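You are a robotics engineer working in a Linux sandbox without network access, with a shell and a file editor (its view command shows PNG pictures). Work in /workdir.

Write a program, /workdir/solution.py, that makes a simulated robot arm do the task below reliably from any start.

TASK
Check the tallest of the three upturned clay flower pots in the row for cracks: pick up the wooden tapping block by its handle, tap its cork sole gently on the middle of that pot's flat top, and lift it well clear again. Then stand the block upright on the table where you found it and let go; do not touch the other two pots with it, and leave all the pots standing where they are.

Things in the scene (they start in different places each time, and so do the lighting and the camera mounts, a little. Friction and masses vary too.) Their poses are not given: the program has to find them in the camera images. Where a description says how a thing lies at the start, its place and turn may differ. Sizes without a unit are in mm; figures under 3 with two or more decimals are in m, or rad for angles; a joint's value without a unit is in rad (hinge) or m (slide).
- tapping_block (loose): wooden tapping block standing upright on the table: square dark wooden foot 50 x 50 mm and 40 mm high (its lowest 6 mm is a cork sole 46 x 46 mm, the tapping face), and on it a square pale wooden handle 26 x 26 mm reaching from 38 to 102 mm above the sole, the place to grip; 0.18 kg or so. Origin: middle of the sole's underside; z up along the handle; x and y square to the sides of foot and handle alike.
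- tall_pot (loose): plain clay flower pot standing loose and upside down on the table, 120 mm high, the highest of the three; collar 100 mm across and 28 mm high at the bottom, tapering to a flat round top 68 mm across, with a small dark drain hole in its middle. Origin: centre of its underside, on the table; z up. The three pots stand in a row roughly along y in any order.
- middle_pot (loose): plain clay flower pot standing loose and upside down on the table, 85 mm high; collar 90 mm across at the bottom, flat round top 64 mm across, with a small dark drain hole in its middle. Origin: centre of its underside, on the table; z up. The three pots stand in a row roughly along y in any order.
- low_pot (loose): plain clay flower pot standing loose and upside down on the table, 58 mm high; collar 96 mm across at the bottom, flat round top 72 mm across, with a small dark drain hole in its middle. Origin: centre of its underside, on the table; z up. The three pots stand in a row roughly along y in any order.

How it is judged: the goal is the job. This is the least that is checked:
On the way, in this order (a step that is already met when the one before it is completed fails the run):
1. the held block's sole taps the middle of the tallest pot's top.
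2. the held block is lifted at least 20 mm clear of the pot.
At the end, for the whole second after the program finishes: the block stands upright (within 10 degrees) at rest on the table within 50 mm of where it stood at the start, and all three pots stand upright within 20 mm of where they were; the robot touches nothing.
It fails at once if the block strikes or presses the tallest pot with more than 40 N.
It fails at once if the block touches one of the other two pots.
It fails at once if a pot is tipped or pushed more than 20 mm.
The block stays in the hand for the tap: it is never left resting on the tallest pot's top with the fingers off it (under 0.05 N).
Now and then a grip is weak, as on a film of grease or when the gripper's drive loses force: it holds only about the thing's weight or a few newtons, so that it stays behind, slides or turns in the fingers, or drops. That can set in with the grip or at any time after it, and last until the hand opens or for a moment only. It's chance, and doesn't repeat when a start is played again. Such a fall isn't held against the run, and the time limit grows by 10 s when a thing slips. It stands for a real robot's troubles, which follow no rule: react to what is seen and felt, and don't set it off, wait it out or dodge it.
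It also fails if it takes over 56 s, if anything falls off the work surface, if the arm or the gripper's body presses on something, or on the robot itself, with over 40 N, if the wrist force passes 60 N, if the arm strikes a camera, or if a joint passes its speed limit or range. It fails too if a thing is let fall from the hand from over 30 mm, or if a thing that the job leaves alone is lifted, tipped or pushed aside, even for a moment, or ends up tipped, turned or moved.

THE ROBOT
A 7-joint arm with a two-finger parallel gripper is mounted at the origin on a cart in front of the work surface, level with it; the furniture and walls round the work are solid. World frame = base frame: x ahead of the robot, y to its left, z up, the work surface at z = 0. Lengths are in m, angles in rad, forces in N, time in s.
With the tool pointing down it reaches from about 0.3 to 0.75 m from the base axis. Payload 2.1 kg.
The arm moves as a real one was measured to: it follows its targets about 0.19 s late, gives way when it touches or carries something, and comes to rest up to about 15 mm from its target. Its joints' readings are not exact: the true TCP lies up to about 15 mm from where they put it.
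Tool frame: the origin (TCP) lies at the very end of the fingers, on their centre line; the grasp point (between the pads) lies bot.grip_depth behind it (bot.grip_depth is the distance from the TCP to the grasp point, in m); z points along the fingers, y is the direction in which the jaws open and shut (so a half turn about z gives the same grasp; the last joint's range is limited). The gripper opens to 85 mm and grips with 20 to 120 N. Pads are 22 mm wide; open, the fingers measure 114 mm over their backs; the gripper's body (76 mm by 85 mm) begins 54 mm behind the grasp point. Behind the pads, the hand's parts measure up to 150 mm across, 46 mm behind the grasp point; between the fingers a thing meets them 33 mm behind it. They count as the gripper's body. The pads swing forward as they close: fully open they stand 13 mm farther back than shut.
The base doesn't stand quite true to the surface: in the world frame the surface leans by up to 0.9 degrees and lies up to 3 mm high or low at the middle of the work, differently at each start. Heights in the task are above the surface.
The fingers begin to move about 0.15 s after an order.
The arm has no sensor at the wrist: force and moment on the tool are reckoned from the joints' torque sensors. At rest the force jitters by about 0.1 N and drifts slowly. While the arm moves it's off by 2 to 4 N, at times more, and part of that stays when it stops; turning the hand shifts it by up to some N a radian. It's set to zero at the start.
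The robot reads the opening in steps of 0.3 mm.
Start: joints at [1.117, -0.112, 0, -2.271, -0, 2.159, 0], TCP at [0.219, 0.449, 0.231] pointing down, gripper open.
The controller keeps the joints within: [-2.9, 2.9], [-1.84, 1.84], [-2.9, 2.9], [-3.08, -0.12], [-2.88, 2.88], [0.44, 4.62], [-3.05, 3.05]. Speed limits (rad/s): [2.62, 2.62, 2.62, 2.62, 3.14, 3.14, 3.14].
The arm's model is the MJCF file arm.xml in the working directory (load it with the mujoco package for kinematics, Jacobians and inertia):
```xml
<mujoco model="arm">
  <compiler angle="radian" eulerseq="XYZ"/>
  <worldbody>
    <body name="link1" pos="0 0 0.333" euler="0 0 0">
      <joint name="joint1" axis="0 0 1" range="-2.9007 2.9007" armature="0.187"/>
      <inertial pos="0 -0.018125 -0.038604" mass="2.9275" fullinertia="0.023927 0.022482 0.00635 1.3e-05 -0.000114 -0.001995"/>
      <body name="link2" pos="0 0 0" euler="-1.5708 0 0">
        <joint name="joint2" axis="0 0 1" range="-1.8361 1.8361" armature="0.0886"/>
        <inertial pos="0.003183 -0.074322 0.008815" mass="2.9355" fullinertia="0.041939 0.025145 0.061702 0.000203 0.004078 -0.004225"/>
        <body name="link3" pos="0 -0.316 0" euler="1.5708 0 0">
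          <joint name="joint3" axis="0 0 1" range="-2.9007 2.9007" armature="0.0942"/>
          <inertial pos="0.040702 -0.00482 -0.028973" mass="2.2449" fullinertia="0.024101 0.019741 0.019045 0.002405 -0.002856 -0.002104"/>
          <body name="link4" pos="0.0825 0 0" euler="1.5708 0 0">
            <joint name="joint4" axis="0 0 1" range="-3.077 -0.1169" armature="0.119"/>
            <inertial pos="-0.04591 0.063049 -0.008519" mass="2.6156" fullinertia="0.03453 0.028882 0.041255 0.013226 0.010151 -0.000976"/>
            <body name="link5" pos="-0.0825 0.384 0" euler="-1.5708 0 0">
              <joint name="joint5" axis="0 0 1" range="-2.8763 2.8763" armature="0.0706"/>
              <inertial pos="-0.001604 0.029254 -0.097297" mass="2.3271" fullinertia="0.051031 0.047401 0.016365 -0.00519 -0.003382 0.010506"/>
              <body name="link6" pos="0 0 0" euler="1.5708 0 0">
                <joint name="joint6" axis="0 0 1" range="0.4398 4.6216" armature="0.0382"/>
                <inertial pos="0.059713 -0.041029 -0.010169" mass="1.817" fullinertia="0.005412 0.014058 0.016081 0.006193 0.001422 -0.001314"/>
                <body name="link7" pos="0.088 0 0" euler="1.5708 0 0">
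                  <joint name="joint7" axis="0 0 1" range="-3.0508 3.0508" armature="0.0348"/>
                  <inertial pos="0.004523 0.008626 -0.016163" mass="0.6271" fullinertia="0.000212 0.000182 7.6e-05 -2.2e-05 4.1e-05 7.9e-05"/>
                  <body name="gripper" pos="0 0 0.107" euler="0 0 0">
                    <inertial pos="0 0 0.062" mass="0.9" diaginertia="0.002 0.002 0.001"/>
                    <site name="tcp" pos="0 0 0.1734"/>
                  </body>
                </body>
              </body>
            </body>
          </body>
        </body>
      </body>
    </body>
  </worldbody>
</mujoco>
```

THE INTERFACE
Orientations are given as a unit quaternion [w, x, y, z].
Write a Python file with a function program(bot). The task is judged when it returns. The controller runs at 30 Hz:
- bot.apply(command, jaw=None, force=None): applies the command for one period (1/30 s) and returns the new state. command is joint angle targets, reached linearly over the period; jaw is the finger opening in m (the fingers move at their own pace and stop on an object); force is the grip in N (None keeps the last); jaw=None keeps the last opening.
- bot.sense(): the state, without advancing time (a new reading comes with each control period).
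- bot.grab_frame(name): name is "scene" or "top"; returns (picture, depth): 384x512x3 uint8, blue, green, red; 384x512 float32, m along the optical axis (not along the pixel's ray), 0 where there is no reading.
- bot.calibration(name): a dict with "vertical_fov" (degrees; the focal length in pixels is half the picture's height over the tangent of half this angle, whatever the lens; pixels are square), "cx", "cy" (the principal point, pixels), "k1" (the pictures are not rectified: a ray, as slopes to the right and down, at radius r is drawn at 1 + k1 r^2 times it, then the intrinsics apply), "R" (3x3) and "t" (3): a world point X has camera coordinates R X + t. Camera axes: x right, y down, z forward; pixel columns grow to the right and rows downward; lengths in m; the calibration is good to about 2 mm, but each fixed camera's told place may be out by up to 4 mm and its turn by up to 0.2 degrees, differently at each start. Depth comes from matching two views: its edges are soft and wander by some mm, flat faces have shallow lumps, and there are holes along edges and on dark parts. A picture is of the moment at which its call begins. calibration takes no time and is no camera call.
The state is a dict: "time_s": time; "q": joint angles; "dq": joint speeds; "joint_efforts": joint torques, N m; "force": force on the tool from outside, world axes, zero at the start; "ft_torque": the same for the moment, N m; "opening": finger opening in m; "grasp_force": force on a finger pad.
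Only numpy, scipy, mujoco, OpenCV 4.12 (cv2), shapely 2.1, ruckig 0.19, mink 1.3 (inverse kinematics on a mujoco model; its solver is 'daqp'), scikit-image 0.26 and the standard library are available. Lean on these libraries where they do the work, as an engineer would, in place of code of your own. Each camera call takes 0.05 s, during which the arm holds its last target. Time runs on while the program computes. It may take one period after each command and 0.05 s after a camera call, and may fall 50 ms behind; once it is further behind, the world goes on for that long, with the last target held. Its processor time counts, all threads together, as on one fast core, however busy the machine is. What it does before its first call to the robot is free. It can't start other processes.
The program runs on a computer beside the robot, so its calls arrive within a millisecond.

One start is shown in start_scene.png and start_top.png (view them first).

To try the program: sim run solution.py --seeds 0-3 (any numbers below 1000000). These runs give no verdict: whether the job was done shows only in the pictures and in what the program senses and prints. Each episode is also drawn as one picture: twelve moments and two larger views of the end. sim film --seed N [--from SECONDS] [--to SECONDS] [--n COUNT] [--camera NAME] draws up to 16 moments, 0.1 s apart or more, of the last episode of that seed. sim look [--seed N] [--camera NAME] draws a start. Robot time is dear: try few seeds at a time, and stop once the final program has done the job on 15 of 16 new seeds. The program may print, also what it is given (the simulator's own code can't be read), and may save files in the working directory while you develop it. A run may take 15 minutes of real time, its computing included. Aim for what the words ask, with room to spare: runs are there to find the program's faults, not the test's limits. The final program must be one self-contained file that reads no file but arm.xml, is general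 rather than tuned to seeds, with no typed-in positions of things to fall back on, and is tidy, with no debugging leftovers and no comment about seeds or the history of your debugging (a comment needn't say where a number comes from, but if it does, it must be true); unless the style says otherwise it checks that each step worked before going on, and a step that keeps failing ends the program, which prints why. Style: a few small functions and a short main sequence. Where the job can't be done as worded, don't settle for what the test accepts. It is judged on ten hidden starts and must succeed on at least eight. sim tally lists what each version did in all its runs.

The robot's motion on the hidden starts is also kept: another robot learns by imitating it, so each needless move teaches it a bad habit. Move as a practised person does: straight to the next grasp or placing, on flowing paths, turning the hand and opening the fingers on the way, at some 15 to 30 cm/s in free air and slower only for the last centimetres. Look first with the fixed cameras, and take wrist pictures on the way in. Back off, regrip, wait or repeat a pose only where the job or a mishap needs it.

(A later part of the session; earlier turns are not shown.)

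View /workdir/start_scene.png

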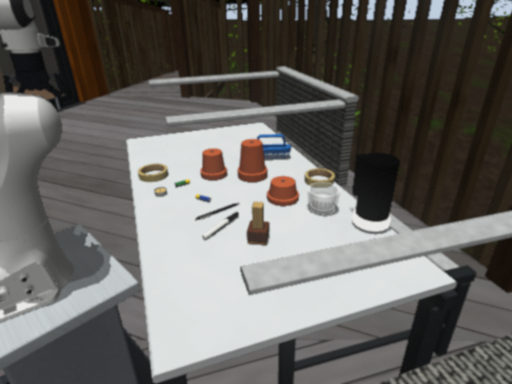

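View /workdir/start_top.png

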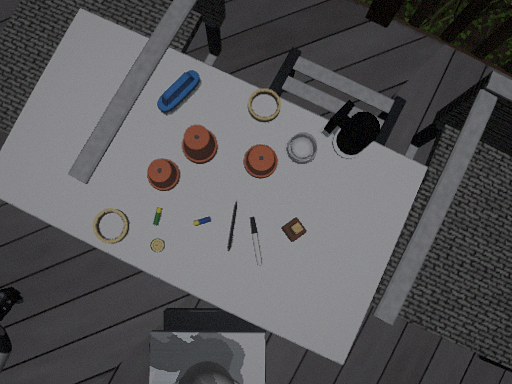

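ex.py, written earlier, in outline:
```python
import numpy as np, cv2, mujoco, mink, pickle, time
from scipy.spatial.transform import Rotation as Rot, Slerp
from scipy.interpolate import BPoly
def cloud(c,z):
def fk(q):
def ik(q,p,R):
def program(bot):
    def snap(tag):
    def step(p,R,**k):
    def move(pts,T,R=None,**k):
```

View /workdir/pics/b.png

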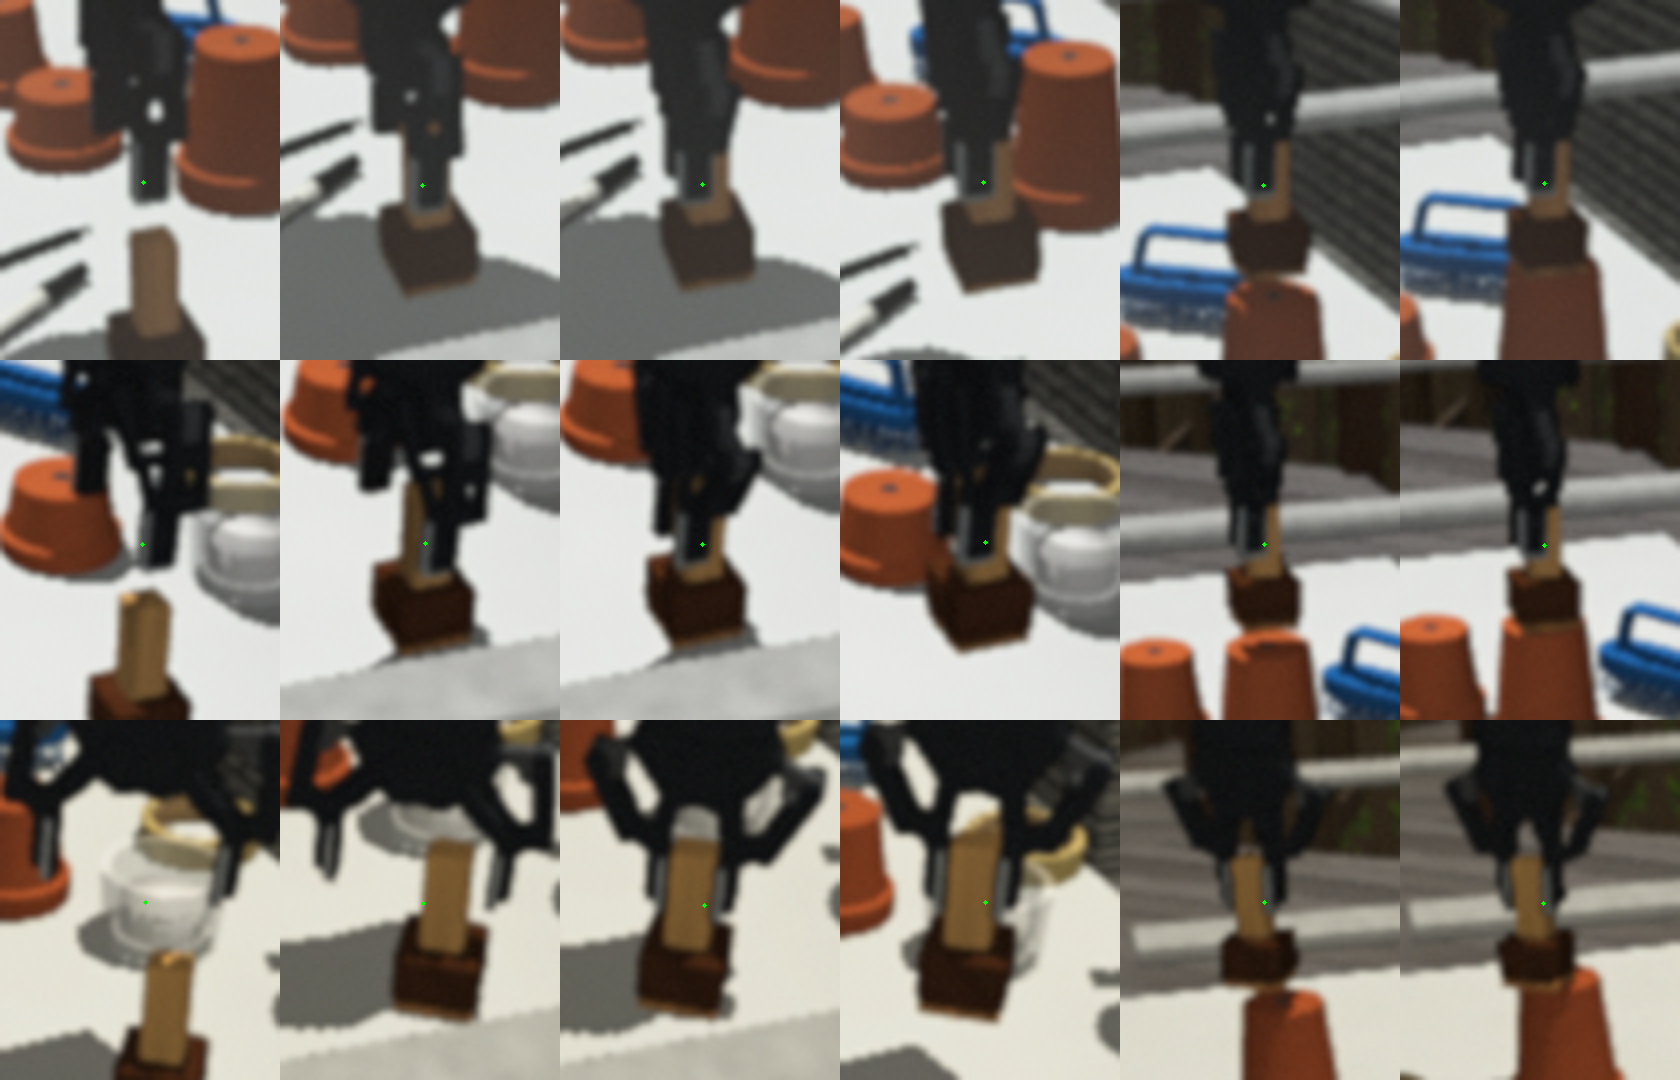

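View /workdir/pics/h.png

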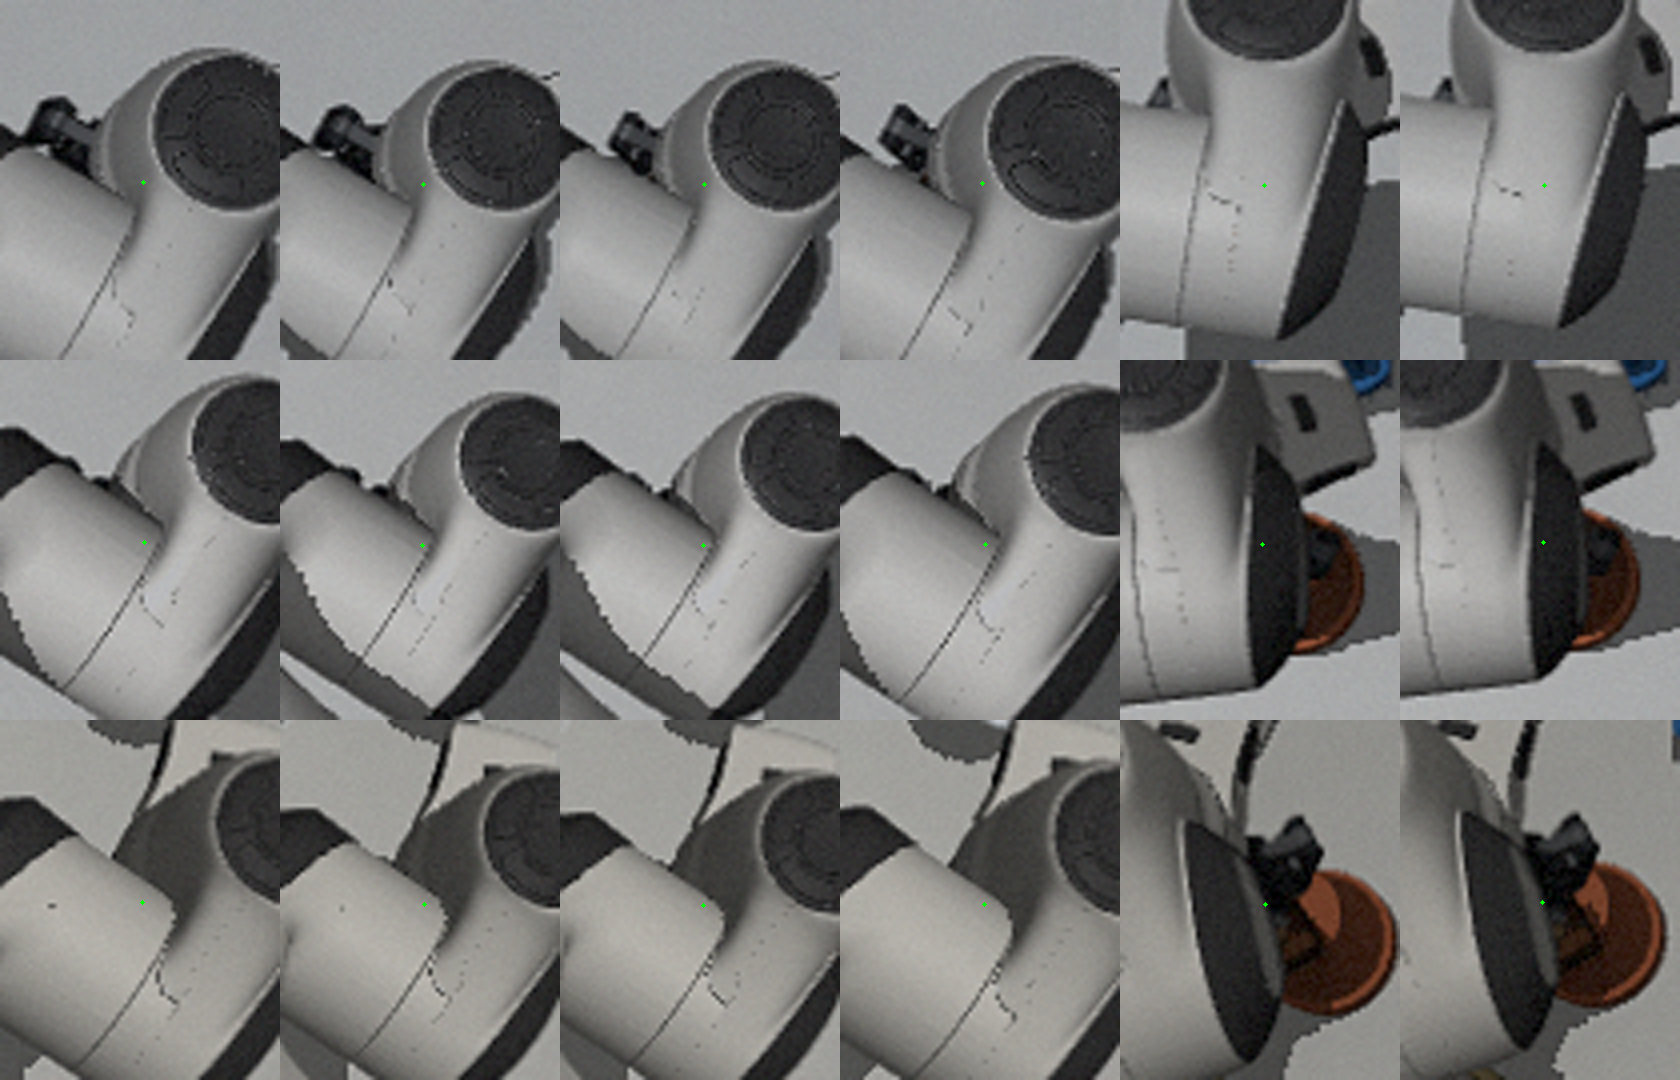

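```bash
cd /workdir; cat > v5.py <<'E'
import pickle,glob,cv2,numpy as np
from ex import fk,cloud
rows=[]
for j,f in enumerate(sorted(glob.glob('logs/ex*'))):
    L=pickle.load(open(f,'rb'));r=[]
    for tag,n,s,(im,z) in L['f']:
        if n!='scene' or tag not in('hover','over'):continue
        p,R=fk(s['q']);P=cloud(L['cal'][n],z)[z>0]-p;col=im[z>0];Q=P@R
        m=(np.hypot(Q[:,0],Q[:,1])<.09)&(Q[:,2]>-.32)&(Q[:,2]<.13)
        cam=-L['cal'][n]['R'].T@L['cal'][n]['t'];d=(p-cam)*[1,1,0];d/=np.linalg.norm(d);l=np.cross(d,[0,0,1])
        for a in(l,d):
            c=np.full((675,240,3),(255,220,200),np.uint8)
            cv2.line(c,(120,0),(120,675),(0,200,0))
            for k in range(-2,7):cv2.line(c,(0,480-k*75),(240,480-k*75),(0,200,0))
            for x,cc in zip(P[m],col[m]):cv2.circle(c,(int(120+x@a*1500),int(480-x[2]*1500)),1,tuple(map(int,cc)),-1)
            r.append(c)
    rows.append(np.hstack(r))
cv2.imwrite('pics/b.png',np.vstack([np.hstack(rows[:2]),np.hstack([rows[2],rows[2]*0])]))
E
python3 v5.py
```

View /workdir/pics/b.png

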